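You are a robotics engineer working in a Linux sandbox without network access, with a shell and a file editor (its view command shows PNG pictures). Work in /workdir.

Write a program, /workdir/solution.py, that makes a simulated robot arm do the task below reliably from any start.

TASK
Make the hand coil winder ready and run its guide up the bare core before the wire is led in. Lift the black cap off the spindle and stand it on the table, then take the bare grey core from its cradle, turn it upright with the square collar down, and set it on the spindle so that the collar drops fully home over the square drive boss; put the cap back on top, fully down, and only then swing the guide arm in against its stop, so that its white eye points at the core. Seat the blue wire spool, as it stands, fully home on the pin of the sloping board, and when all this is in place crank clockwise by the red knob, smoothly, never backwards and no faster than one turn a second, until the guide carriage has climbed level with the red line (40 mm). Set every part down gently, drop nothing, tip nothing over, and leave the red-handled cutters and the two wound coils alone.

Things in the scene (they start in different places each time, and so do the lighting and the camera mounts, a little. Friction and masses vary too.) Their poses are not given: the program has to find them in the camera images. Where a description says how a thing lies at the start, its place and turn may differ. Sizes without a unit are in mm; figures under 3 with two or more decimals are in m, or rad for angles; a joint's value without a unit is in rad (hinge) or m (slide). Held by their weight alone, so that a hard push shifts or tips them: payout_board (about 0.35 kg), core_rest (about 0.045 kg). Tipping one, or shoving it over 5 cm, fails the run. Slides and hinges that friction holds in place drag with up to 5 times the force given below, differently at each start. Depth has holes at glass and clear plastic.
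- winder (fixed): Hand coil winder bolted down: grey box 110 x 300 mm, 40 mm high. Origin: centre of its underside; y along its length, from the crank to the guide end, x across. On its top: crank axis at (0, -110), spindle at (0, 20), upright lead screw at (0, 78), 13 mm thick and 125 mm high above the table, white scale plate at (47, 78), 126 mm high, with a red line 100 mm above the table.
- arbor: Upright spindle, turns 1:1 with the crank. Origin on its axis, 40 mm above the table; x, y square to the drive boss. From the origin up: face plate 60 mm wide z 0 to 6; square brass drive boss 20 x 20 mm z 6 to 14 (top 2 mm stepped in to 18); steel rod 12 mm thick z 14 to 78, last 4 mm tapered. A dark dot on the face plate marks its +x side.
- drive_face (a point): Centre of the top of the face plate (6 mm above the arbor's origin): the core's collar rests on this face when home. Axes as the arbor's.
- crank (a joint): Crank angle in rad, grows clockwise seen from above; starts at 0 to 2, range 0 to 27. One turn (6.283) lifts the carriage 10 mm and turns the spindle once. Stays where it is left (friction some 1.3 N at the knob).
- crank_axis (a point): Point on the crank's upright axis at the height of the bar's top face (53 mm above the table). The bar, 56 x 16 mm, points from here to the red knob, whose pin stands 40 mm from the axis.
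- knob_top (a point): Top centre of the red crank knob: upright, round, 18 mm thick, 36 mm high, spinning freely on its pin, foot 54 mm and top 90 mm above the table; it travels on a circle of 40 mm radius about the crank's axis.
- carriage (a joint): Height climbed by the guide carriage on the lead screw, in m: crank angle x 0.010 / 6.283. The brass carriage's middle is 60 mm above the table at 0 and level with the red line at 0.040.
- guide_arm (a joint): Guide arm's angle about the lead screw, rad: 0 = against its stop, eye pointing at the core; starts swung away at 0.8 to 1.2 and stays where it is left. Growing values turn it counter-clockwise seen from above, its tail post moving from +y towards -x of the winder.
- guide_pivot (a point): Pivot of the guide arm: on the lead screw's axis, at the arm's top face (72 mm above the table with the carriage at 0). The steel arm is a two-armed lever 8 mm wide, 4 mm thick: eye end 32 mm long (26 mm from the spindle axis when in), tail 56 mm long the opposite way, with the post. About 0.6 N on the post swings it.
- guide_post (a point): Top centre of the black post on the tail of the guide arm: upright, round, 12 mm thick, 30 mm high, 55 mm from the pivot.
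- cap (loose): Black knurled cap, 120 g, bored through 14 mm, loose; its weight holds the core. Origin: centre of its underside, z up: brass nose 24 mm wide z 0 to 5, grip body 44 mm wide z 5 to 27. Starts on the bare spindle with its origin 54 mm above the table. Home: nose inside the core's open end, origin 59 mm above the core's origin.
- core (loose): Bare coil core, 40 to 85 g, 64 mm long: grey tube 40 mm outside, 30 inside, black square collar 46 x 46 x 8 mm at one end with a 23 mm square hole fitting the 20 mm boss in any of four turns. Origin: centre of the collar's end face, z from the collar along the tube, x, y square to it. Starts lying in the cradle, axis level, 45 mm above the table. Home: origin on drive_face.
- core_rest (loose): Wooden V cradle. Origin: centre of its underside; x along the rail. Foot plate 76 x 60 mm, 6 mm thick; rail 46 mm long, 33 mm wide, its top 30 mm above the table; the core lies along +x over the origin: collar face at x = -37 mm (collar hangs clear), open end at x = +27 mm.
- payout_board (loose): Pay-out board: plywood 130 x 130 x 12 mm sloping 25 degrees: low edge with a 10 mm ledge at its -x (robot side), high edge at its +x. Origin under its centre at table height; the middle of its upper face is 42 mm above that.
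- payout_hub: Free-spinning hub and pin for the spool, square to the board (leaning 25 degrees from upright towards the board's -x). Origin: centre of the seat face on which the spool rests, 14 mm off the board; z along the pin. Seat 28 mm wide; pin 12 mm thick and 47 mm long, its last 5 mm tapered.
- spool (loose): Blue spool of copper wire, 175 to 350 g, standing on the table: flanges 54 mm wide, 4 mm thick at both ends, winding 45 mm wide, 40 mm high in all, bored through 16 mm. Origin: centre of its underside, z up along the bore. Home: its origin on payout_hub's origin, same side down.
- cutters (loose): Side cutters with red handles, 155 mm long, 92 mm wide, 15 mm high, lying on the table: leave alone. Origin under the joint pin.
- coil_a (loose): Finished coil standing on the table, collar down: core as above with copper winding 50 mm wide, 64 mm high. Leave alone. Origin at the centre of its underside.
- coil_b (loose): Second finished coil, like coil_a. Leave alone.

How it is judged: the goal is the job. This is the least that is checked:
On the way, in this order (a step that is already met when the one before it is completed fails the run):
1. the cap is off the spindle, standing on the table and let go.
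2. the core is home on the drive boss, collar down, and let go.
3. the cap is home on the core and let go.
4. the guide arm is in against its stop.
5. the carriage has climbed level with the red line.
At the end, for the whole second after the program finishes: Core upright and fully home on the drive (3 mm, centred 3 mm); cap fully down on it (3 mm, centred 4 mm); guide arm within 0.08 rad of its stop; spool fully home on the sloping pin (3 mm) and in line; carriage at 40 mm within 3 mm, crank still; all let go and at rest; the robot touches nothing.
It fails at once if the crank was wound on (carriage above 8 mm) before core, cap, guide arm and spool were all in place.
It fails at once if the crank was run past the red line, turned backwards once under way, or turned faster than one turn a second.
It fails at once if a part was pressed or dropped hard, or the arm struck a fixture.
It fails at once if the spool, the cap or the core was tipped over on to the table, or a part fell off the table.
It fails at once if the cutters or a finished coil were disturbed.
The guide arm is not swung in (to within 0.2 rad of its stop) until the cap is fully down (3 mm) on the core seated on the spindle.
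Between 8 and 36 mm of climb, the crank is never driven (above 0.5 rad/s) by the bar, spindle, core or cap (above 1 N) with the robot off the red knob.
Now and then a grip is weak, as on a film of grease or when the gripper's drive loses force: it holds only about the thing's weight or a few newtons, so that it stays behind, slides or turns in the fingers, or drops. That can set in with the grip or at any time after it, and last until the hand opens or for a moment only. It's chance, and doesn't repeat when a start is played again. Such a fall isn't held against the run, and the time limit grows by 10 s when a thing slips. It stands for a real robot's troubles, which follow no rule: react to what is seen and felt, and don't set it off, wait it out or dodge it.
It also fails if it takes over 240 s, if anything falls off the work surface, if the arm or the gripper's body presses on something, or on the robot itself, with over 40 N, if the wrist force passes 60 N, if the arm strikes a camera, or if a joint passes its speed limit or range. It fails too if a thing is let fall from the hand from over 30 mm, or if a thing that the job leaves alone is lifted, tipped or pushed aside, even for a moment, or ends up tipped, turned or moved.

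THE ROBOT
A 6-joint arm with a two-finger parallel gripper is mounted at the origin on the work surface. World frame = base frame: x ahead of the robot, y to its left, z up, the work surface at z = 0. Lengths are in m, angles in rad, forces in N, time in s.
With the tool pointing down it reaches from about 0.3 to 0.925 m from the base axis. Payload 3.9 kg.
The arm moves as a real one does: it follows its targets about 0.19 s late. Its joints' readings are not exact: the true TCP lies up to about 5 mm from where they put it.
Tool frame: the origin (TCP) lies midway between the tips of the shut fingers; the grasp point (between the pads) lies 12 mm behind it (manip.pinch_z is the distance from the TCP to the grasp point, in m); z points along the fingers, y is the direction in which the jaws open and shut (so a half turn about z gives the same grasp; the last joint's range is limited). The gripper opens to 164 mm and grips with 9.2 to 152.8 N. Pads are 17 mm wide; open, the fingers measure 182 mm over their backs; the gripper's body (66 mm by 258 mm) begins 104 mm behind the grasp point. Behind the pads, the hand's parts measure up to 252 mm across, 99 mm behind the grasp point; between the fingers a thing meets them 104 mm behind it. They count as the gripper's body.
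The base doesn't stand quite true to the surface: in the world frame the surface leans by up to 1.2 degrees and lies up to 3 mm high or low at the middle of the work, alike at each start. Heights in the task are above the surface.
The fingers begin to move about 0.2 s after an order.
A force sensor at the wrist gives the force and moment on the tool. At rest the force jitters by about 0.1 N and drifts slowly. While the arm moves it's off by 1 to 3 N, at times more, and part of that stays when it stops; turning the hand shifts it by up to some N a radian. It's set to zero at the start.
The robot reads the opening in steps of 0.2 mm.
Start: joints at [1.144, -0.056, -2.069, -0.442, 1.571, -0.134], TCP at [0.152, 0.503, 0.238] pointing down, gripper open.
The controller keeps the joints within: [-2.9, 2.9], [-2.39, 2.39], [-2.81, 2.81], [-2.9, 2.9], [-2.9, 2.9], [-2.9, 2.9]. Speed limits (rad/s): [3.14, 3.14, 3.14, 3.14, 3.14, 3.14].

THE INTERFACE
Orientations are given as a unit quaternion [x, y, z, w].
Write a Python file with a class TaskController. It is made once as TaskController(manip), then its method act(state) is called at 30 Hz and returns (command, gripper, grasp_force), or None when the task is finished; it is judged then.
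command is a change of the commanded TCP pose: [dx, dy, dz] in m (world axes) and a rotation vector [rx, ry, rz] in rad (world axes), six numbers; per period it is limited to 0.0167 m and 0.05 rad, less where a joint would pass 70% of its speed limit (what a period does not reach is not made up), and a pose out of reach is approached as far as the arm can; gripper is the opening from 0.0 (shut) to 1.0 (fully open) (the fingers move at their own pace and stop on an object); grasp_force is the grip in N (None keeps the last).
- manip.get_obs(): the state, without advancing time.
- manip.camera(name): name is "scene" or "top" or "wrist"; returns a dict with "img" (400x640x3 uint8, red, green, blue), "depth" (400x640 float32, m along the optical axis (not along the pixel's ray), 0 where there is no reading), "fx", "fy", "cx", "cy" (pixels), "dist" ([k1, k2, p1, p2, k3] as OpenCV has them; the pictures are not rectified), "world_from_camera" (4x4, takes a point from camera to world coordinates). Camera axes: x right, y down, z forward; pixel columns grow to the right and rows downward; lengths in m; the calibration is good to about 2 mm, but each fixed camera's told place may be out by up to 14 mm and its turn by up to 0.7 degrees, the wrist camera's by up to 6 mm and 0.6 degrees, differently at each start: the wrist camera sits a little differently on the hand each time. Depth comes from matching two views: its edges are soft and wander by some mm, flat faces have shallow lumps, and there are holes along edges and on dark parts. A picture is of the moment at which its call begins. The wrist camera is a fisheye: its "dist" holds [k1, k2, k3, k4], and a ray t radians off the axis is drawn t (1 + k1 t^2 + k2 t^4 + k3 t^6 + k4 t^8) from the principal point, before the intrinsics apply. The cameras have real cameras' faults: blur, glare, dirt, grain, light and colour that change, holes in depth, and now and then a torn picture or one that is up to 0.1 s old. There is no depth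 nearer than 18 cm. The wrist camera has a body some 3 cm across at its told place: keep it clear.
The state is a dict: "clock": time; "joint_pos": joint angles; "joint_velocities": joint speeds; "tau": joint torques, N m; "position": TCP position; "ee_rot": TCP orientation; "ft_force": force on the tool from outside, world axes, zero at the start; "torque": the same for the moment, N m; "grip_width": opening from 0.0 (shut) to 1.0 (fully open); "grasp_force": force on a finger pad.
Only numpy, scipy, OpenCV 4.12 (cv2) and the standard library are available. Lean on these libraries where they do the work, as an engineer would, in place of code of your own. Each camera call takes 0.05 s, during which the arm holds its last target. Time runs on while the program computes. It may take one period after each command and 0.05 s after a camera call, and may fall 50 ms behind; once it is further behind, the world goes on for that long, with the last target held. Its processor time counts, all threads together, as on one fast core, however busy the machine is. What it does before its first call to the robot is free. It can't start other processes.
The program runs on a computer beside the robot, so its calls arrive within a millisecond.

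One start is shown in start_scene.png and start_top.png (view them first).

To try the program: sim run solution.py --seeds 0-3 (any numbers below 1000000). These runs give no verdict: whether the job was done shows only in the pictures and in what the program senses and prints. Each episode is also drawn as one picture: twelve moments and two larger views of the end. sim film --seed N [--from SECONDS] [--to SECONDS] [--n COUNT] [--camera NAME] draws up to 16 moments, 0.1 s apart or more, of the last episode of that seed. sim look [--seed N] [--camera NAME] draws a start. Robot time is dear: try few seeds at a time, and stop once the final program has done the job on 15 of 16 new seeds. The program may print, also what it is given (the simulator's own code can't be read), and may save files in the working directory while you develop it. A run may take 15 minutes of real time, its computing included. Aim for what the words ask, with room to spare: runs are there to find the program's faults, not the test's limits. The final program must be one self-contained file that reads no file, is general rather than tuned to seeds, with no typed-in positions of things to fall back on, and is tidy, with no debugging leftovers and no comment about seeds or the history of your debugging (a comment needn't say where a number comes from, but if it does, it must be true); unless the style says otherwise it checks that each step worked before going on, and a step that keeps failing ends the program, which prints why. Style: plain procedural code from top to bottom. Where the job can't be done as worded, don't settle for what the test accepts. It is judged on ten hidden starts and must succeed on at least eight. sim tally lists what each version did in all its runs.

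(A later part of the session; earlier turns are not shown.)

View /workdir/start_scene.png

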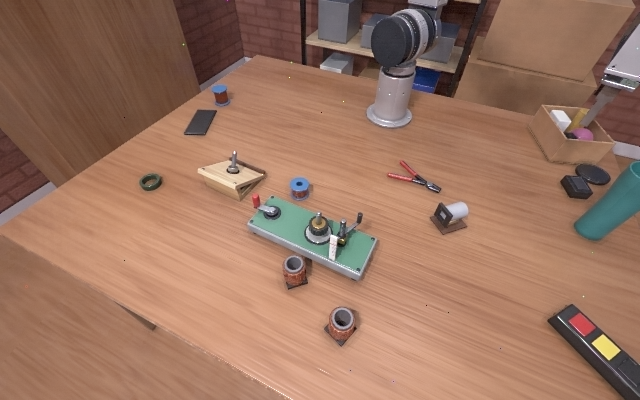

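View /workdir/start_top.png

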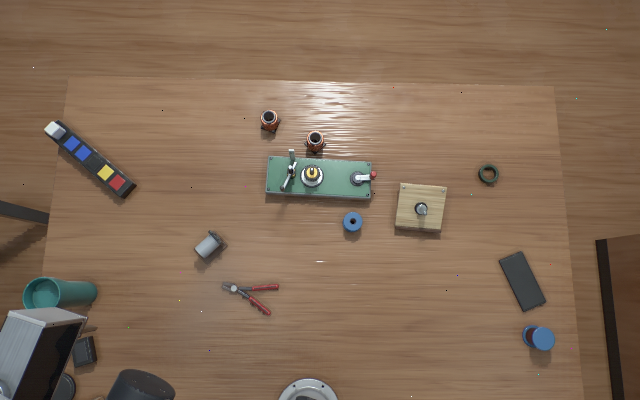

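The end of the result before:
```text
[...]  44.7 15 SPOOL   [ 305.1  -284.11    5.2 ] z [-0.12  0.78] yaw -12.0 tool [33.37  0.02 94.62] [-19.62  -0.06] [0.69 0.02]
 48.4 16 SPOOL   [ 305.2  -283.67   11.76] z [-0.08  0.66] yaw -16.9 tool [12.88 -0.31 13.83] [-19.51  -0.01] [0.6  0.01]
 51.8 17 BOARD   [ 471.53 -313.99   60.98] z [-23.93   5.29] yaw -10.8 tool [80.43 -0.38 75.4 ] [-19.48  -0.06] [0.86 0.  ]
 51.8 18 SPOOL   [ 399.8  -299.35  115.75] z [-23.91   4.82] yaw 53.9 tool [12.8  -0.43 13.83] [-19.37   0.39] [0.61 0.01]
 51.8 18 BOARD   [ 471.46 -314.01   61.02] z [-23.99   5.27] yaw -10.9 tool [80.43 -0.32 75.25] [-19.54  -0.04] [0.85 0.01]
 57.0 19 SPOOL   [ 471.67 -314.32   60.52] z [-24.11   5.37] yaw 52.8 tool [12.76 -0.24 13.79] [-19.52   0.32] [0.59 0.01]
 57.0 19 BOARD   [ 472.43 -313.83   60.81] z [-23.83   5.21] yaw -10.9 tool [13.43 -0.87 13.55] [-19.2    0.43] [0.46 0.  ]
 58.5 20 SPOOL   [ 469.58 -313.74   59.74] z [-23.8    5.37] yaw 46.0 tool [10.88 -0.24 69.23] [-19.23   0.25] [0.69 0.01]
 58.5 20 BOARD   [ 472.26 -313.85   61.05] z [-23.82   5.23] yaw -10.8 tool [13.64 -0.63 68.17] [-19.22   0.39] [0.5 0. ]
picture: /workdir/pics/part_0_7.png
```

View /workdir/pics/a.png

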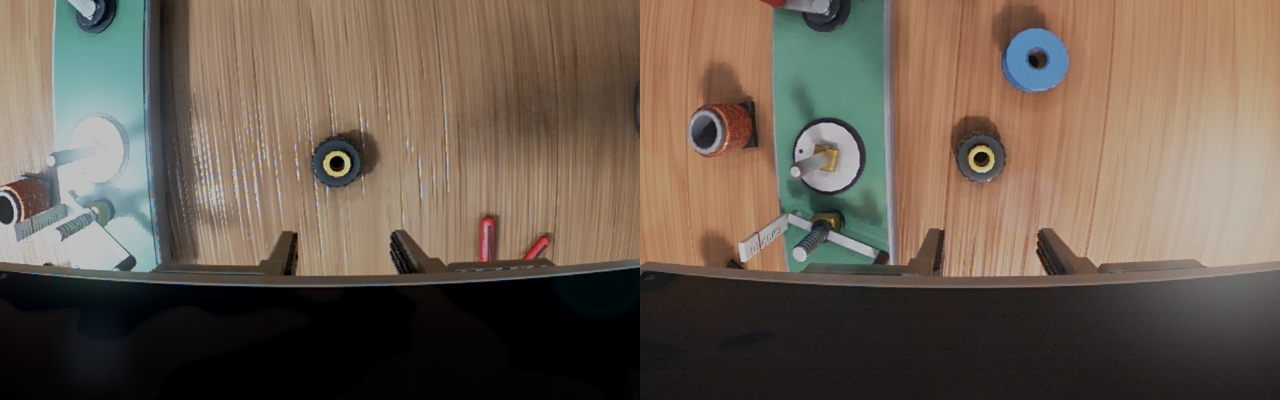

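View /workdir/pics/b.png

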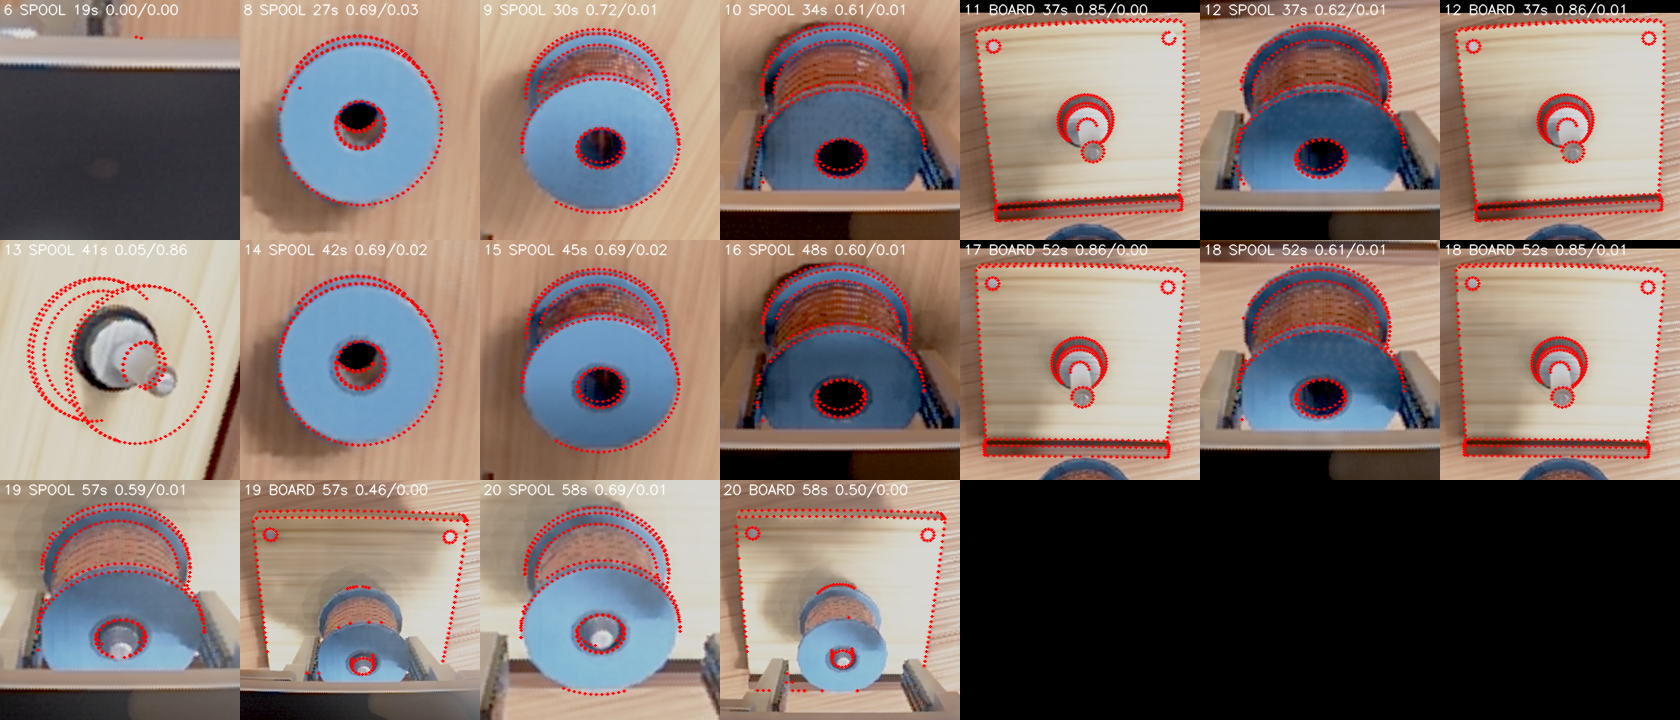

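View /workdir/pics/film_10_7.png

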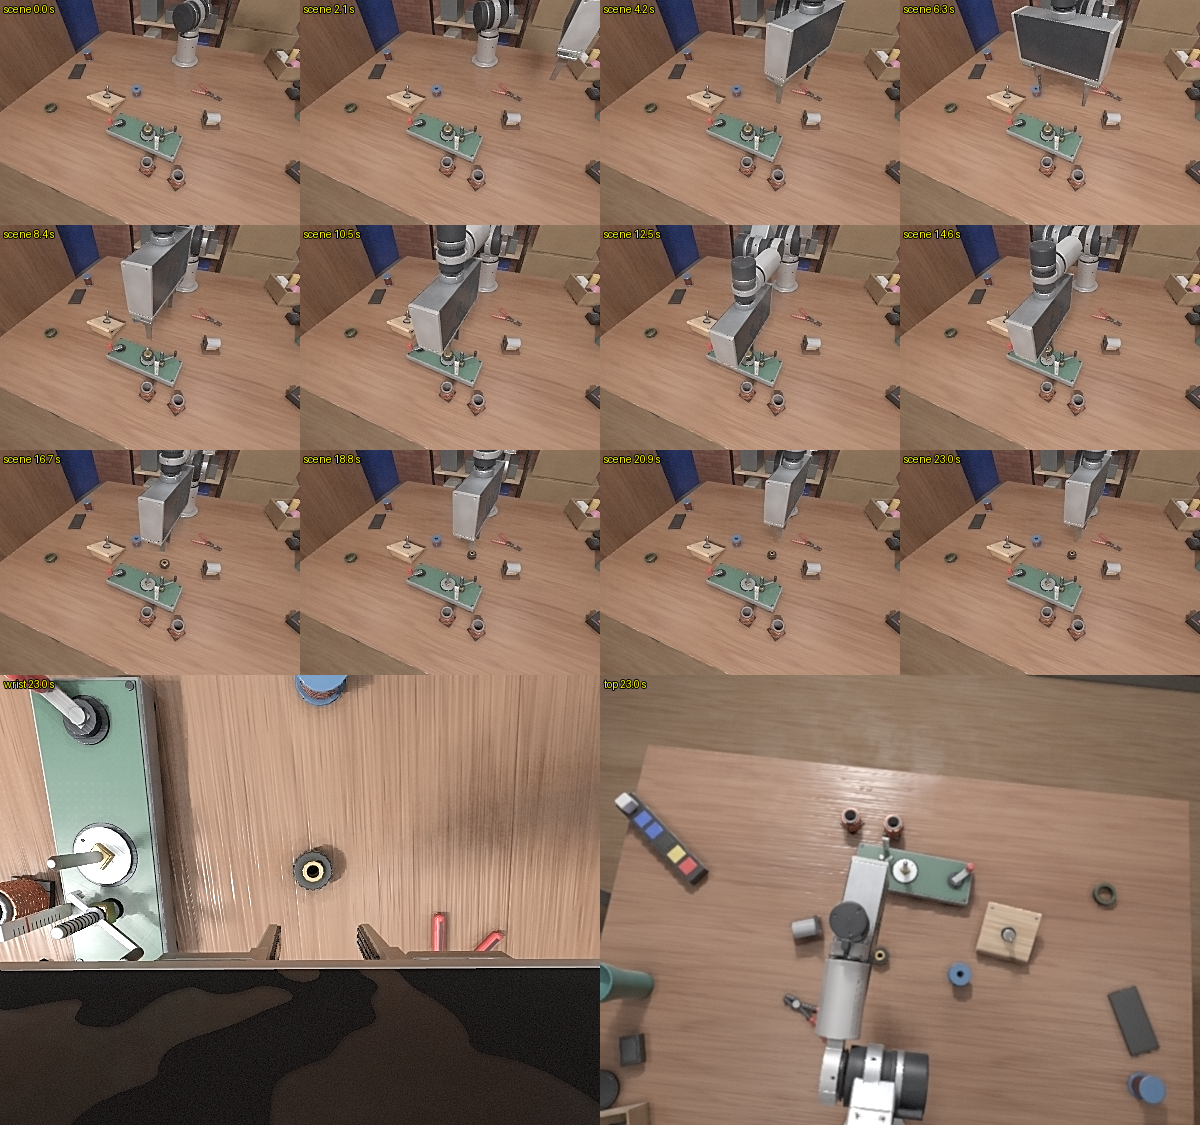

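```bash
cd /workdir && ls -la . dev data | head -100 && wc -l dev/p_*.py && cat dev/p_geom.py dev/p_vis.py
```

```bash
cd /workdir && cat dev/p_move.py
```

```bash
cd /workdir && cat dev/p_task.py
```

```text
.:
total 696
drwxr-xr-x  5 agent agent   4096 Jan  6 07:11 .
drwxr-xr-x 23 root  root    4096 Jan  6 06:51 ..
drwxr-xr-x  2 agent agent   4096 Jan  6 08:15 data
drwxr-xr-x  2 agent agent   4096 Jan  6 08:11 dev
drwxr-xr-x  2 agent agent   4096 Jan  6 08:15 pics
-rw-r--r--  1 agent agent  62174 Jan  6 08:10 solution.py
-rw-r--r--  1 agent agent 332788 Jan  1  1970 start_scene.png
-rw-r--r--  1 agent agent 286790 Jan  1  1970 start_top.png

data:
total 1001228
drwxr-xr-x 2 agent agent     4096 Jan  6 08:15 .
drwxr-xr-x 5 agent agent     4096 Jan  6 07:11 ..
-rw-r--r-- 1 agent agent 36456668 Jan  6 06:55 p1_1799218514.pkl
-rw-r--r-- 1 agent agent  1398041 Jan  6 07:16 r_1799219633_342691.pkl
-rw-r--r-- 1 agent agent 34066593 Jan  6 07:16 r_1799219633_342691.shots
-rw-r--r-- 1 agent agent  2339713 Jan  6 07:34 r_1799220426_375547.pkl
-rw-r--r-- 1 agent agent 67108864 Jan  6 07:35 r_1799220426_375547.shots
-rw-r--r-- 1 agent agent  2679110 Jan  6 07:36 r_1799220462_347536.pkl
-rw-r--r-- 1 agent agent 67108864 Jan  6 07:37 r_1799220462_347536.shots
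-rw-r--r-- 1 agent agent  3090185 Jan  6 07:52 r_1799221351_361046.pkl
-rw-r--r-- 1 agent agent 39432669 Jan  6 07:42 r_1799221351_361046.shots000
-rw-r--r-- 1 agent agent 39432657 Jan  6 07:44 r_1799221351_361046.shots007
-rw-r--r-- 1 agent agent 33799474 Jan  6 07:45 r_1799221351_361046.shots014
-rw-r--r-- 1 agent agent 33799474 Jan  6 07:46 r_1799221351_361046.shots020
-rw-r--r-- 1 agent agent 33799474 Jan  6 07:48 r_1799221351_361046.shots026
-rw-r--r-- 1 agent agent 45065840 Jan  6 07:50 r_1799221351_361046.shots032
-rw-r--r-- 1 agent agent  5633558 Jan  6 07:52 r_1799221351_361046.shots040
-rw-r--r-- 1 agent agent  3789121 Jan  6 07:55 r_1799221353_350721.pkl
-rw-r--r-- 1 agent agent 45065852 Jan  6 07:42 r_1799221353_350721.shots000
-rw-r--r-- 1 agent agent 33799474 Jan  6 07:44 r_1799221353_350721.shots008
-rw-r--r-- 1 agent agent 33799474 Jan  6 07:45 r_1799221353_350721.shots014
-rw-r--r-- 1 agent agent 33799474 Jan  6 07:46 r_1799221353_350721.shots020
-rw-r--r-- 1 agent agent 39432657 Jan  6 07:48 r_1799221353_350721.shots026
-rw-r--r-- 1 agent agent 39432657 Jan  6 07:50 r_1799221353_350721.shots033
-rw-r--r-- 1 agent agent 45065840 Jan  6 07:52 r_1799221353_350721.shots040
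-rw-r--r-- 1 agent agent 45065840 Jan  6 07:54 r_1799221353_350721.shots048
-rw-r--r-- 1 agent agent 16899925 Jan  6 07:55 r_1799221353_350721.shots056
-rw-r--r-- 1 agent agent  2081005 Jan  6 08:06 r_1799222493_350721.pkl
-rw-r--r-- 1 agent agent 14343462 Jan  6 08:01 r_1799222493_350721.shots000
-rw-r--r-- 1 agent agent 10757672 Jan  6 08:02 r_1799222493_350721.shots008
-rw-r--r-- 1 agent agent 12550561 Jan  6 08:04 r_1799222493_350721.shots014
-rw-r--r-- 1 agent agent 12550561 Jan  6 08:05 r_1799222493_350721.shots021
-rw-r--r-- 1 agent agent  1793226 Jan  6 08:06 r_1799222493_350721.shots028
-rw-r--r-- 1 agent agent  2710980 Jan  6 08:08 r_1799222497_325555.pkl
-rw-r--r-- 1 agent agent 14343462 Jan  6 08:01 r_1799222497_325555.shots000
-rw-r--r-- 1 agent agent  8964783 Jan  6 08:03 r_1799222497_325555.shots008
-rw-r--r-- 1 agent agent  8964783 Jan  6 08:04 r_1799222497_325555.shots013
-rw-r--r-- 1 agent agent 10757672 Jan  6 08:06 r_1799222497_325555.shots018
-rw-r--r-- 1 agent agent  8964783 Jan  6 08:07 r_1799222497_325555.shots024
-rw-r--r-- 1 agent agent 10757672 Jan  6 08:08 r_1799222497_325555.shots029
-rw-r--r-- 1 agent agent  1793226 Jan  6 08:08 r_1799222497_325555.shots035
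-rw-r--r-- 1 agent agent  2115046 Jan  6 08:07 r_1799222498_338961.pkl
-rw-r--r-- 1 agent agent 14343462 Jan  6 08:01 r_1799222498_338961.shots000
-rw-r--r-- 1 agent agent 10757672 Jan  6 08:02 r_1799222498_338961.shots008
-rw-r--r-- 1 agent agent 12550561 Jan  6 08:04 r_1799222498_338961.shots014
-rw-r--r-- 1 agent agent 12550561 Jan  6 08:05 r_1799222498_338961.shots021
-rw-r--r-- 1 agent agent  1793226 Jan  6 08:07 r_1799222498_338961.shots028
-rw-r--r-- 1 agent agent   415107 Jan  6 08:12 r_1799223155_325555.pkl
-rw-r--r-- 1 agent agent 14343462 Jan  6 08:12 r_1799223155_325555.shots000
-rw-r--r-- 1 agent agent  1191665 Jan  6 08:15 r_1799223160_346688.pkl
-rw-r--r-- 1 agent agent 12550573 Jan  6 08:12 r_1799223160_346688.shots000
-rw-r--r-- 1 agent agent 14343462 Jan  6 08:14 r_1799223160_346688.shots007
-rw-r--r-- 1 agent agent 10757672 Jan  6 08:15 r_1799223160_346688.shots015
-rw-r--r-- 1 agent agent   379105 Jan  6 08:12 r_1799223163_366673.pkl
-rw-r--r-- 1 agent agent 14343462 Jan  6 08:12 r_1799223163_366673.shots000

dev:
total 396
drwxr-xr-x 2 agent agent  4096 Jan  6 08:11 .
drwxr-xr-x 5 agent agent  4096 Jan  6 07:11 ..
-rw-r--r-- 1 agent agent   130 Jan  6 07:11 build.sh
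-rw-r--r-- 1 agent agent  1878 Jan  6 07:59 footer.py
-rw-r--r-- 1 agent agent   600 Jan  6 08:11 inject.py
-rw-r--r-- 1 agent agent  2315 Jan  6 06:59 kin.py
-rw-r--r-- 1 agent agent   156 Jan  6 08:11 mk.sh
-rw-r--r-- 1 agent agent  9993 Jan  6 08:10 p_geom.py
-rw-r--r-- 1 agent agent  5575 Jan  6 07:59 p_move.py
-rw-r--r-- 1 agent agent 33772 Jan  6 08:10 p_task.py
-rw-r--r-- 1 agent agent 12834 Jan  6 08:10 p_vis.py
-rw-r--r-- 1 agent agent  2550 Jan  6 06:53 probe1.py
-rw-r--r-- 1 agent agent  2996 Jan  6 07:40 rev.py
-rw-r--r-- 1 agent agent 64052 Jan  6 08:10 run.py
-rw-r--r-- 1 agent agent  1213 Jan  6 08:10 stress.py
-rw-r--r-- 1 agent agent   158 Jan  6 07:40 sub.py
-rw-r--r-- 1 agent agent  2341 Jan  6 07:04 t1.py
-rw-r--r-- 1 agent agent  1052 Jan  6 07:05 t2.py
-rw-r--r-- 1 agent agent  2048 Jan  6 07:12 t3.py
-rw-r--r-- 1 agent agent 64714 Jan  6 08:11 tA.py
-rw-r--r-- 1 agent agent 64660 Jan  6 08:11 tB.py
-rw-r--r-- 1 agent agent 64670 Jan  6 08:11 tC.py
-rw-r--r-- 1 agent agent   993 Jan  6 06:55 v1.py
-rw-r--r-- 1 agent agent  1995 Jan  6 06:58 v2.py
-rw-r--r-- 1 agent agent  1508 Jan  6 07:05 viz.py
  245 dev/p_geom.py
  154 dev/p_move.py
  681 dev/p_task.py
  233 dev/p_vis.py
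 1313 total
"""Sets up the hand coil winder and cranks its guide up to the red line.

The top camera finds the parts roughly, the wrist camera fits shape models to them, and every
contact is made under force control.  The steps are generators that yield one arm command per
control period.  Poses are 4x4 matrices in the world frame; units are m, rad, N and s.
"""
from collections import deque
from types import SimpleNamespace

import cv2
import numpy as np
from scipy import fft
from scipy.spatial import cKDTree
from scipy.spatial.transform import Rotation

cv2.setNumThreads(1)

MM = 0.001
DT = 1 / 30
X, Y, Z = np.eye(3)

bot = SimpleNamespace()     # the robot's handle, latest state, commanded pose and calibration


class StepFailed(Exception):
    """A step cannot be completed; the message says why."""


# ---------------------------------------------------------------- poses and kinematics

def shift(x=0.0, y=0.0, z=0.0):
    pose = np.eye(4)
    pose[:3, 3] = x, y, z
    return pose


def turn(rotvec):
    pose = np.eye(4)
    pose[:3, :3] = Rotation.from_rotvec(rotvec).as_matrix()
    return pose


def unit(v):
    return v / np.maximum(np.linalg.norm(v, axis=-1, keepdims=True), 1e-12)


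def frame(origin, z_axis, x_hint):
    """The pose with this origin and z axis whose x axis lies nearest to x_hint."""
    z_axis = unit(z_axis)
    y_axis = unit(np.cross(z_axis, x_hint))
    pose = shift(*origin)
    pose[:3, :3] = np.column_stack([np.cross(y_axis, z_axis), y_axis, z_axis])
    return pose


def inv(pose):
    return np.linalg.inv(pose)


def apply(pose, points):
    return points @ pose[:3, :3].T + pose[:3, 3]


def about(point, rotation):
    return shift(*point) @ rotation @ shift(*-point)


def rotvec_between(start, goal):
    return Rotation.from_matrix(goal[:3, :3] @ start[:3, :3].T).as_rotvec()


def distance(a, b):
    return np.linalg.norm(a[:3, 3] - b[:3, 3])


def angle_between(u, v):
    return np.arccos(np.clip(u @ v, -1, 1))


def yaw_in(base, pose):
    """Heading of pose's x axis about base's z axis."""
    x, y, _ = base[:3, :3].T @ pose[:3, 0]
    return np.arctan2(y, x)


def wrap(angle, period=2 * np.pi):
    return (angle + period / 2) % period - period / 2


# Link lengths, fitted to the joint and TCP readings.
SHOULDER, UPPER_ARM, FOREARM, SIDE_STEP, WRIST, HAND = 0.27352, 0.42298, 0.35559, 0.07023, 0.22265, 0.30529
JOINT_RANGE = np.array([2.9, 2.39, 2.81, 2.9, 2.9, 2.9])
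FLANGE = np.array([[0, -1, 0, 0], [0, 0, -1, 0], [1, 0, 0, 0], [0, 0, 0, 1.0]])


def hand_attitude(q):
    return turn(Z * q[0]) @ turn(Y * (q[1] - q[2] + q[3])) @ turn(Z * q[4]) @ FLANGE @ turn(Z * q[5])


def joints_for(tool, margin=0.04):
    """Elbow-up joint angles for a tool pose, or None if it is out of reach."""
    wrist = tool[:3, 3] - HAND * tool[:3, 2]
    span = np.hypot(wrist[0], wrist[1])
    if span < 2 * SIDE_STEP:
        return None
    q1 = np.arctan2(wrist[1], wrist[0]) - np.arcsin(SIDE_STEP / span)
    along = turn(-Z * q1)[:3, :3] @ tool[:3, 2]
    q5, pitch = np.arccos(-along[1]), np.arctan2(-along[2], along[0])
    out = np.sqrt(span ** 2 - SIDE_STEP ** 2) - WRIST * np.sin(pitch)
    up = wrist[2] - SHOULDER - WRIST * np.cos(pitch)
    bend = (out ** 2 + up ** 2 - UPPER_ARM ** 2 - FOREARM ** 2) / (2 * UPPER_ARM * FOREARM)
    if abs(bend) > np.cos(2 * margin):
        return None
    q3 = -np.arccos(bend)
    q2 = np.arctan2(out, up) + np.arctan2(FOREARM * np.sin(q3), UPPER_ARM + FOREARM * bend)
    q = np.array([q1, q2, q3, pitch - q2 + q3, q5, 0.0])
    q[5] = yaw_in(hand_attitude(q), tool)
    return q if np.all(np.abs(q) < JOINT_RANGE - margin) else None


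# ---------------------------------------------------------------- shape models
# A model is a union of boxes and upright tubes, given in mm.  They overlap where they join, so that
# a fit finds no false face there.  A solid's tint is its rough (blue - red) / (red + green + blue),
# which the search uses to tell like shapes apart.

GREY, BLUE, WOOD = 0.0, 0.3, -0.2


def box(width, length, z0, z1, x=0, y=0, tint=GREY):
    return SimpleNamespace(round=False, centre=np.array([x, y, (z0 + z1) / 2]) * MM, tint=tint,
                           half=np.array([width, length, z1 - z0]) * MM / 2)


def tube(width, z0, z1, x=0, y=0, bore=0, tint=GREY):
    solid = box(width, width, z0, z1, x, y, tint)
    solid.round, solid.bore = True, bore * MM / 2
    return solid


def solid_distance(solid, points):
    local = np.abs(points - solid.centre)
    if solid.round:
        radius = np.hypot(local[..., 0], local[..., 1])
        a = radius - solid.half[0]
        b = solid.bore - radius if solid.bore else np.full_like(a, -1)
    else:
        a, b = local[..., 0] - solid.half[0], local[..., 1] - solid.half[1]
    c = local[..., 2] - solid.half[2]
    outside = np.sqrt(np.maximum(a, 0) ** 2 + np.maximum(b, 0) ** 2 + np.maximum(c, 0) ** 2)
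    return outside + np.minimum(np.maximum(np.maximum(a, b), c), 0)


def surface_distance(solids, points):
    """Signed distance to the union of the solids, negative inside."""
    return np.min([solid_distance(solid, points) for solid in solids], axis=0)


def surface_normal(solids, points, distances):
    return unit(np.column_stack([surface_distance(solids, points + 1e-5 * axis) - distances
                                 for axis in (X, Y, Z)]))


def segment(start, end):
    """Points about 2 mm apart along a straight edge, each with its tangent."""
    count = int(np.clip(np.linalg.norm(end - start) / (2 * MM), 1, 30))
    points = start + np.outer((np.arange(count) + 0.5) / count, end - start)
    return np.hstack([points, np.tile(unit(end - start), (count, 1))])


def ring(centre, radius):
    angles = np.linspace(0, 2 * np.pi, max(12, int(np.pi * radius / MM)), endpoint=False)
    radial = np.column_stack([np.cos(angles), np.sin(angles), 0 * angles])
    return np.hstack([centre + radius * radial, np.cross(Z, radial)])


def disc(width, z, x=0, y=0):
    return ring(np.array([x, y, z]) * MM, width * MM / 2)


def sharp_edges(solid):
    if solid.round:
        return [ring(solid.centre + side * solid.half[2] * Z, radius)
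                for side in (-1, 1) for radius in (solid.half[0], solid.bore) if radius]
    corners = np.unique([solid.centre + solid.half * (a, b, c)
                         for a in (-1, 1) for b in (-1, 1) for c in (-1, 1)], axis=0)
    return [segment(a, b) for a in corners for b in corners if np.all(b >= a) and np.sum(b > a) == 1]


def make_model(*solids, rounded=0, marks=()):
    """Samples the surface and the edges of the solids.  The first few may be rounded, and then give
    no edges; marks are further edges that show in colour."""
    low = np.min([s.centre - s.half for s in solids], axis=0)
    high = np.max([s.centre + s.half for s in solids], axis=0)
    grid = np.stack(np.meshgrid(*[np.arange(a - 0.7 * MM, b + 2 * MM, 1.5 * MM)
                                  for a, b in zip(low, high)]), -1).reshape(-1, 3)
    gaps = surface_distance(solids, grid)
    near = (gaps > 0.01 * MM) & (gaps < 1.51 * MM)
    grid, gaps = grid[near], gaps[near]
    normals = surface_normal(solids, grid, gaps)
    skin = grid - gaps[:, None] * normals
    owner = np.argmin([solid_distance(s, skin) for s in solids], axis=0)
    return SimpleNamespace(solids=solids, low=low, high=high, middle=(low + high) / 2,
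                           skin=skin, normals=normals, tints=np.array([s.tint for s in solids])[owner],
                           few=np.random.default_rng(0).permutation(len(skin))[:1500],
                           edges=np.vstack([e for s in solids[rounded:] for e in sharp_edges(s)] + list(marks)))


SPINDLE_AT = shift(0, 20 * MM, 40 * MM)         # the arbor's origin on the winder
CRANK_AT = shift(0, -110 * MM, 53 * MM)
GUIDE_AT = shift(0, 78 * MM, 72 * MM)
DRIVE_FACE, CAP_START, CAP_ON_CORE, ROD_TOP, PIN_TOP = 6 * MM, 14 * MM, 59 * MM, 78 * MM, 47 * MM
KNOB_RADIUS, POST_RADIUS, CLIMB_PER_RAD, RED_LINE = 40 * MM, 55 * MM, 10 * MM / (2 * np.pi), 40 * MM

# Sizes that the task does not give (rims, rings, bolts, ledge) were measured in wrist pictures.
WINDER = make_model(
    box(110, 300, 10, 36), box(100, 290, 10, 40), tube(60, 20, 46, y=20), tube(12, 20, 114, y=20),
    tube(13, 72, 125, y=78), rounded=2,
    marks=[*sharp_edges(box(100, 290, 40, 40)), disc(60, 40, y=20), disc(68, 40, y=20), disc(44, 40, y=-110),
           *(disc(8, 40, x, y) for x in (-45, 45) for y in (-140, 140))])
CRANK = make_model(box(56, 16, -5, 0, x=20), tube(18, 1, 37, x=40))
GUIDE = make_model(box(8, 88, -4, 0, y=12), tube(12, 0, 30, y=55))
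CAP = make_model(tube(24, 0, 20, bore=14), tube(44, 5, 27, bore=14), marks=[disc(32, 27)])
CORE = make_model(box(46, 46, 0, 8), tube(40, 4, 64, bore=30), marks=[disc(40, 8)])
SPOOL = make_model(tube(54, 0, 4, bore=16, tint=BLUE), tube(45, 0.5, 39.5, bore=16, tint=WOOD),
                   tube(54, 36, 40, bore=16, tint=BLUE), marks=[disc(45, 4), disc(45, 36)])
BOARD = make_model(         # in the hub's frame
    box(130, 130, -26, -14, tint=WOOD), box(8, 130, -14, -4, x=-61, tint=WOOD), tube(28, -8, 0), tube(12, 0, 43),
    marks=[disc(36, -14), disc(8, -14, 54, -55), disc(8, -14, 54, 55)])
CRADLE = make_model(box(76, 60, 0, 6), box(46, 33, 6, 30))
OPEN_FINGERS = make_model(box(17, 9, -70, -2, y=-86.5), box(17, 9, -70, -2, y=86.5))     # pads end short of the tips


def hand_solids(gap):
    """The hand's bulk in the tool frame: fingers, their roots, body, camera and wrist."""
    half = gap / MM / 2
    return [*(box(18, 10, -48, 0, y=side * (half + 5)) for side in (-1, 1)),
            *(box(34, 22, -110, -48, y=side * (half + 11)) for side in (-1, 1)),
            box(70, 262, -260, -108), box(50, 60, -260, -210, x=80), tube(110, -360, -260)]


# How things rest, relative to the table point under their middle.
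STANDING = np.eye(4)
IN_CRADLE = shift(-32 * MM, 0, 45 * MM) @ turn(Y * np.pi / 2)
SLOPING = shift(z=42 * MM) @ turn(-Y * np.radians(25)) @ shift(z=14 * MM)


# ---------------------------------------------------------------- vision

CELL = 2.5 * MM                                 # of the height maps
MAP_CORNER, MAP_SHAPE = np.array([0.15, -0.65]), (320, 520)
SHIFTS, LEVEL, ANY_WAY = (0, 1, 2), (0, 1, 2, 5), (0, 1, 2, 3, 4, 5)    # freedoms of a fit


def pixel_rays(shot):
    """Each pixel's ray, scaled to a depth of 1."""
    rows, cols = np.indices(shot["depth"].shape)
    x, y = (cols - shot["cx"]) / shot["fx"], (rows - shot["cy"]) / shot["fy"]
    if len(shot["dist"]) == 4:
        drawn = np.hypot(x, y) + 1e-9
        angle = drawn
        for _ in range(4):
            angle = drawn / np.polyval([*shot["dist"][::-1], 1], angle ** 2)
        x, y = x * np.tan(angle) / drawn, y * np.tan(angle) / drawn
    else:
        matrix = np.array([[shot["fx"], 0, shot["cx"]], [0, shot["fy"], shot["cy"]], [0, 0, 1]])
        pixels = np.dstack([cols, rows]).reshape(-1, 1, 2).astype(np.float32)
        x, y = cv2.undistortPoints(pixels, matrix, shot["dist"]).reshape(*rows.shape, 2).transpose(2, 0, 1)
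    return np.dstack([x, y, np.ones_like(x)]).astype(np.float32)


def photograph(name):
    """One wrist picture, or for the distant top camera the median of three, which fills its holes."""
    if name == "wrist":
        return bot.manip.camera(name)
    shots = [bot.manip.camera(name) for _ in range(3)]
    low, middle, high = np.sort([shot["depth"] for shot in shots], axis=0)
    return {**shots[-1], "img": np.median([shot["img"] for shot in shots], axis=0).astype(np.uint8),
            "depth": np.where(low > 0, middle, np.where(middle > 0, (middle + high) / 2, high))}


def make_view(shot, name, tool=None, correction=np.eye(4)):
    """A picture with its point cloud; correction moves the told camera pose, in the tool frame."""
    if name not in bot.rays:
        bot.rays[name] = pixel_rays(shot)
    camera = shot["world_from_camera"]
    if tool is not None:
        camera = tool @ correction @ inv(tool) @ camera
    depth, square = shot["depth"], np.ones((3, 3), np.uint8)
    nearest = cv2.erode(np.where(depth > 0, depth, 9).astype(np.float32), square)
    image = cv2.GaussianBlur(np.sqrt(shot["img"].astype(np.float32) / 255), (0, 0), 0.7)
    return SimpleNamespace(shot=shot, camera=camera, tool=tool, depth=depth, image=image,
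                           nearest=nearest * (depth > 0),
                           points=cv2.transform(bot.rays[name] * depth[..., None], camera[:3]),
                           firm=(depth > 0) & (cv2.dilate(depth, square) - nearest < 0.025 * depth),
                           clear=cv2.blur((depth > 0).astype(np.float32), (7, 7)) > 0.4)


def project(view, points):
    """Column, row and depth of world points in a wrist picture."""
    shot, local = view.shot, apply(inv(view.camera), points)
    off_axis = np.hypot(local[..., 0], local[..., 1]) + 1e-9
    angle = np.arctan2(off_axis, local[..., 2])
    scale = angle * np.polyval([*shot["dist"][::-1], 1], angle ** 2) / off_axis
    return (shot["cx"] + shot["fx"] * scale * local[..., 0],
            shot["cy"] + shot["fy"] * scale * local[..., 1], local[..., 2])


def pixel_values(picture, cols, rows):
    """Nearest-pixel lookup that gives 0 outside the picture."""
    cols, rows = np.rint(cols).astype(int), np.rint(rows).astype(int)
    inside = (cols >= 0) & (cols < picture.shape[1]) & (rows >= 0) & (rows < picture.shape[0])
    return picture[rows * inside, cols * inside] * inside


def table_in(view):
    """The table plane as this view sees it, as a pose under the robot's base."""
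    points = view.points[::4, ::4][view.firm[::4, ::4]].astype(float)
    points = points[(np.abs(points[:, 2]) < 0.04) & (np.hypot(points[:, 0], points[:, 1]) < 1.0)]
    if len(points) < 300:
        raise StepFailed("the camera does not see the table")
    terms = np.column_stack([points[:, :2], np.ones(len(points))])
    plane = np.array([0, 0, np.median(points[:, 2])])
    for band in (12, 6, 4, 3, 2.5):
        near = np.abs(points[:, 2] - terms @ plane) < band * MM
        plane = np.linalg.lstsq(terms[near], points[near, 2], rcond=None)[0]
    return frame(Z * plane[2], np.array([-plane[0], -plane[1], 1]), X)


def rasterise(points, tints, corner, shape):
    """Height and tint of the highest point in each cell, and which cells hold any point."""
    cells = np.rint((points[:, :2] - corner) / CELL).astype(int)
    keep = np.flatnonzero(np.all((cells >= 0) & (cells < shape), axis=1))
    keep = keep[np.argsort(points[keep, 2])]
    layers = np.zeros((*shape, 3), np.float32)
    layers[cells[keep, 0], cells[keep, 1]] = np.column_stack([points[keep, 2], tints[keep], np.ones(len(keep))])
    return layers


def scene_pixels(view):
    """The pixels with firm depth that do not show the fingers."""
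    if view.tool is None:
        return view.firm
    return view.firm & (cv2.transform(view.points, inv(view.tool)[2:3]) > 10 * MM)


def height_map(view):
    table, usable = table_in(view), scene_pixels(view)
    red, green, blue = (view.image[usable] ** 2).T
    layers = rasterise(apply(inv(table), view.points[usable]), (blue - red) / (red + green + blue + 0.1),
                       MAP_CORNER, MAP_SHAPE)
    near = cv2.blur(layers, (3, 3))
    gaps = (layers[..., 2] == 0) & (near[..., 2] > 0.4)
    layers[gaps] = near[gaps] / near[gaps][:, 2:]
    return SimpleNamespace(table=table, height=layers[..., 0], tint=layers[..., 1], known=layers[..., 2])


def search(ground, model, rest, turns, near=None, within=0.0):
    """Matches a resting model against a height map.  Returns its pose and a misfit (0 is perfect,
    1 is as bad as bare table).  The search covers the whole map unless near is given."""
    skin = apply(rest, model.skin)
    half = int(np.hypot(skin[:, 0], skin[:, 1]).max() / CELL) + 7
    size = 2 * half + 1
    shape = rasterise(skin, model.tints - WOOD, np.full(2, -half * CELL), (size, size))
    shape[..., 2] = cv2.dilate(shape[..., 2], cv2.getStructuringElement(cv2.MORPH_ELLIPSE, (11, 11)))
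    shape[..., 0] = cv2.GaussianBlur(shape[..., 0], (0, 0), 0.8)
    tint_worth = 0.08                           # m of height that one unit of tint counts for
    height, tint = np.minimum(ground.height, 0.15), (ground.tint - WOOD) * tint_worth
    bare = np.sum(shape[..., 0] ** 2 + (shape[..., 1] * tint_worth) ** 2)
    unknown_cost = float(0.4 * bare / shape[..., 2].sum())
    scene = np.stack([np.where(ground.known, height ** 2 + tint ** 2, unknown_cost) - unknown_cost,
                      height * ground.known, tint * ground.known, ground.known]).astype(np.float32)
    scene = np.pad(scene, ((0, 0), (half, half), (half, half)))
    first = np.zeros(2, int)
    if near is not None:
        middle = np.rint((apply(inv(ground.table), near)[:2] - MAP_CORNER) / CELL).astype(int)
        middle = np.clip(middle, 0, np.array(MAP_SHAPE) - 1)
        first, last = np.maximum(middle - int(within / CELL), 0), middle + int(within / CELL) + size
        scene = scene[:, first[0]:last[0], first[1]:last[1]]
    padded = [fft.next_fast_len(n, real=True) for n in scene.shape[1:]]
    spectrum, matches = fft.rfft2(scene, padded), []
    for yaw in turns:       # the squared difference, expanded into four correlations
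        turned = cv2.warpAffine(shape, cv2.getRotationMatrix2D((half, half), np.degrees(yaw), 1), (size, size))
        h, t, mask = turned[..., 0], turned[..., 1] * tint_worth, turned[..., 2]
        pattern = fft.rfft2(np.stack([mask, -2 * h, -2 * t, h ** 2 + t ** 2]), padded)
        cost = fft.irfft2(np.sum(spectrum * pattern.conj(), axis=0), padded)
        least, _, (col, row), _ = cv2.minMaxLoc(cost[:scene.shape[1] - size + 1, :scene.shape[2] - size + 1])
        matches.append((least / bare + 0.4, yaw, row, col))
    misfit, yaw, row, col = min(matches)
    return ground.table @ shift(*(MAP_CORNER + (first + (row, col)) * CELL)) @ turn(Z * yaw) @ rest, misfit


def support(view, model, pose, tolerance=2.5 * MM):
    """Shares of the model's near side that the depth picture confirms and that it sees through."""
    points, normals = apply(pose, model.skin[model.few]), model.normals[model.few] @ pose[:3, :3].T
    facing = np.sum(unit(view.camera[:3, 3] - points) * normals, axis=1) > 0.35
    cols, rows, depth = project(view, points[facing])
    return (np.mean(np.abs(pixel_values(view.depth, cols, rows) - depth) < tolerance),
            np.mean(pixel_values(view.nearest, cols, rows) > depth + 1.5 * tolerance))


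def agreement(view, model, pose, tolerance=2.5 * MM):
    confirmed, refuted = support(view, model, pose, tolerance)
    return confirmed - 2 * refuted


def likeliest(view, model, poses, tolerance=2.5 * MM):
    return max(poses, key=lambda pose: agreement(view, model, pose, tolerance))


def is_there(view, model, pose):
    confirmed, refuted = support(view, model, pose)
    return confirmed > 0.15 and refuted < 0.3 * confirmed


def visible_edges(view, model, pose):
    """Points on the model's visible edges and outlines, each with the direction across the edge."""
    eye = apply(inv(pose), view.camera[:3, 3])
    edges = [model.edges]
    for solid in model.solids:
        if solid.round:
            side = unit(np.cross(Z, eye - solid.centre)) * solid.half[0]
            edges += [segment(solid.centre + s - solid.half * Z, solid.centre + s + solid.half * Z)
                      for s in (side, -side)]
    points, tangents = np.hsplit(np.vstack(edges), 2)
    sight = unit(eye - points)
    across = np.cross(sight, tangents)
    probes = points[:, None] + sight[:, None] * np.geomspace(MM, 80 * MM, 12)[:, None]
    cols, rows, depth = project(view, apply(pose, points))
    seen = pixel_values(view.depth, cols, rows)
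    keep = ((surface_distance(model.solids, probes).min(axis=1) > -0.2 * MM)
            & (surface_distance(model.solids, points) > -0.2 * MM)
            & (np.linalg.norm(across, axis=1) > 0.4) & pixel_values(view.clear, cols, rows)
            & ((seen == 0) | (seen > depth - 8 * MM)))
    return points[keep], unit(across[keep])


def edge_offsets(view, points, across, reach):
    """How far across each world edge point the nearest clear colour edge lies, and how clear it is."""
    offsets = np.arange(-reach - 0.4 * MM, reach + 0.5 * MM, 0.2 * MM)
    cols, rows, _ = project(view, points[:, None] + across[:, None] * offsets[:, None])
    profile = cv2.remap(view.image, cols.astype(np.float32), rows.astype(np.float32), cv2.INTER_CUBIC)
    contrast, offsets = np.linalg.norm(profile[:, 4:] - profile[:, :-4], axis=2), offsets[2:-2]
    peaks = np.zeros_like(contrast)
    peaks[:, 1:-1] = contrast[:, 1:-1] * ((contrast[:, 1:-1] >= contrast[:, 2:])
                                          & (contrast[:, 1:-1] >= contrast[:, :-2]))
    best = np.argmax(peaks * np.exp(-(offsets / reach) ** 2), axis=1)
    return offsets[best], np.minimum(peaks[np.arange(len(best)), best] / 0.12, 1) ** 2


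def refine(view, model, pose, free=ANY_WAY, ignore=None):
    """Fits a model to a wrist picture's depth and colour edges by reweighted least squares.
    free lists the shifts (0-2) and turns (3-5), in the model's axes, that may change;
    ignore is a function that picks out world points belonging to something else."""
    local = cv2.transform(view.points, inv(pose)[:3])
    cloud = view.points[view.firm & (cv2.inRange(local, model.low - 12 * MM, model.high + 12 * MM) > 0)]
    cloud = cloud[::len(cloud) // 2500 + 1].astype(float)
    if ignore is not None:
        cloud = cloud[~ignore(cloud)]
    free = list(free)
    for scale in np.array([4, 3, 2, 1.5, 1.2, 1, 1, 0.8, 0.8, 0.8]) * MM:
        points = apply(inv(pose), cloud)
        errors = surface_distance(model.solids, points)
        directions = surface_normal(model.solids, points, errors)
        facing = np.sum(unit(apply(inv(pose), view.camera[:3, 3]) - points) * directions, axis=1) > -0.1
        weights = 0.2 * facing      # less than an edge point, as neighbouring depth errors go together
        on_edge, across = visible_edges(view, model, pose)
        if len(on_edge):
            offsets, clarity = edge_offsets(view, apply(pose, on_edge), across @ pose[:3, :3].T, 2 * scale)
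            points, directions = np.vstack([points, on_edge]), np.vstack([directions, across])
            errors, weights = np.r_[errors, offsets], np.r_[weights, clarity]
        weights = weights * np.maximum(1 - (errors / (2.5 * scale)) ** 2, 0) ** 2
        jacobian = np.hstack([directions, np.cross(points, directions)])[:, free]
        damping = np.diag(np.array([1, 1, 1, 5e-4, 5e-4, 5e-4])[free])
        change = np.zeros(6)
        change[free] = np.linalg.solve(jacobian.T * weights @ jacobian + damping, jacobian.T @ (weights * errors))
        pose = pose @ shift(*change[:3]) @ turn(change[3:])
    return pose
```

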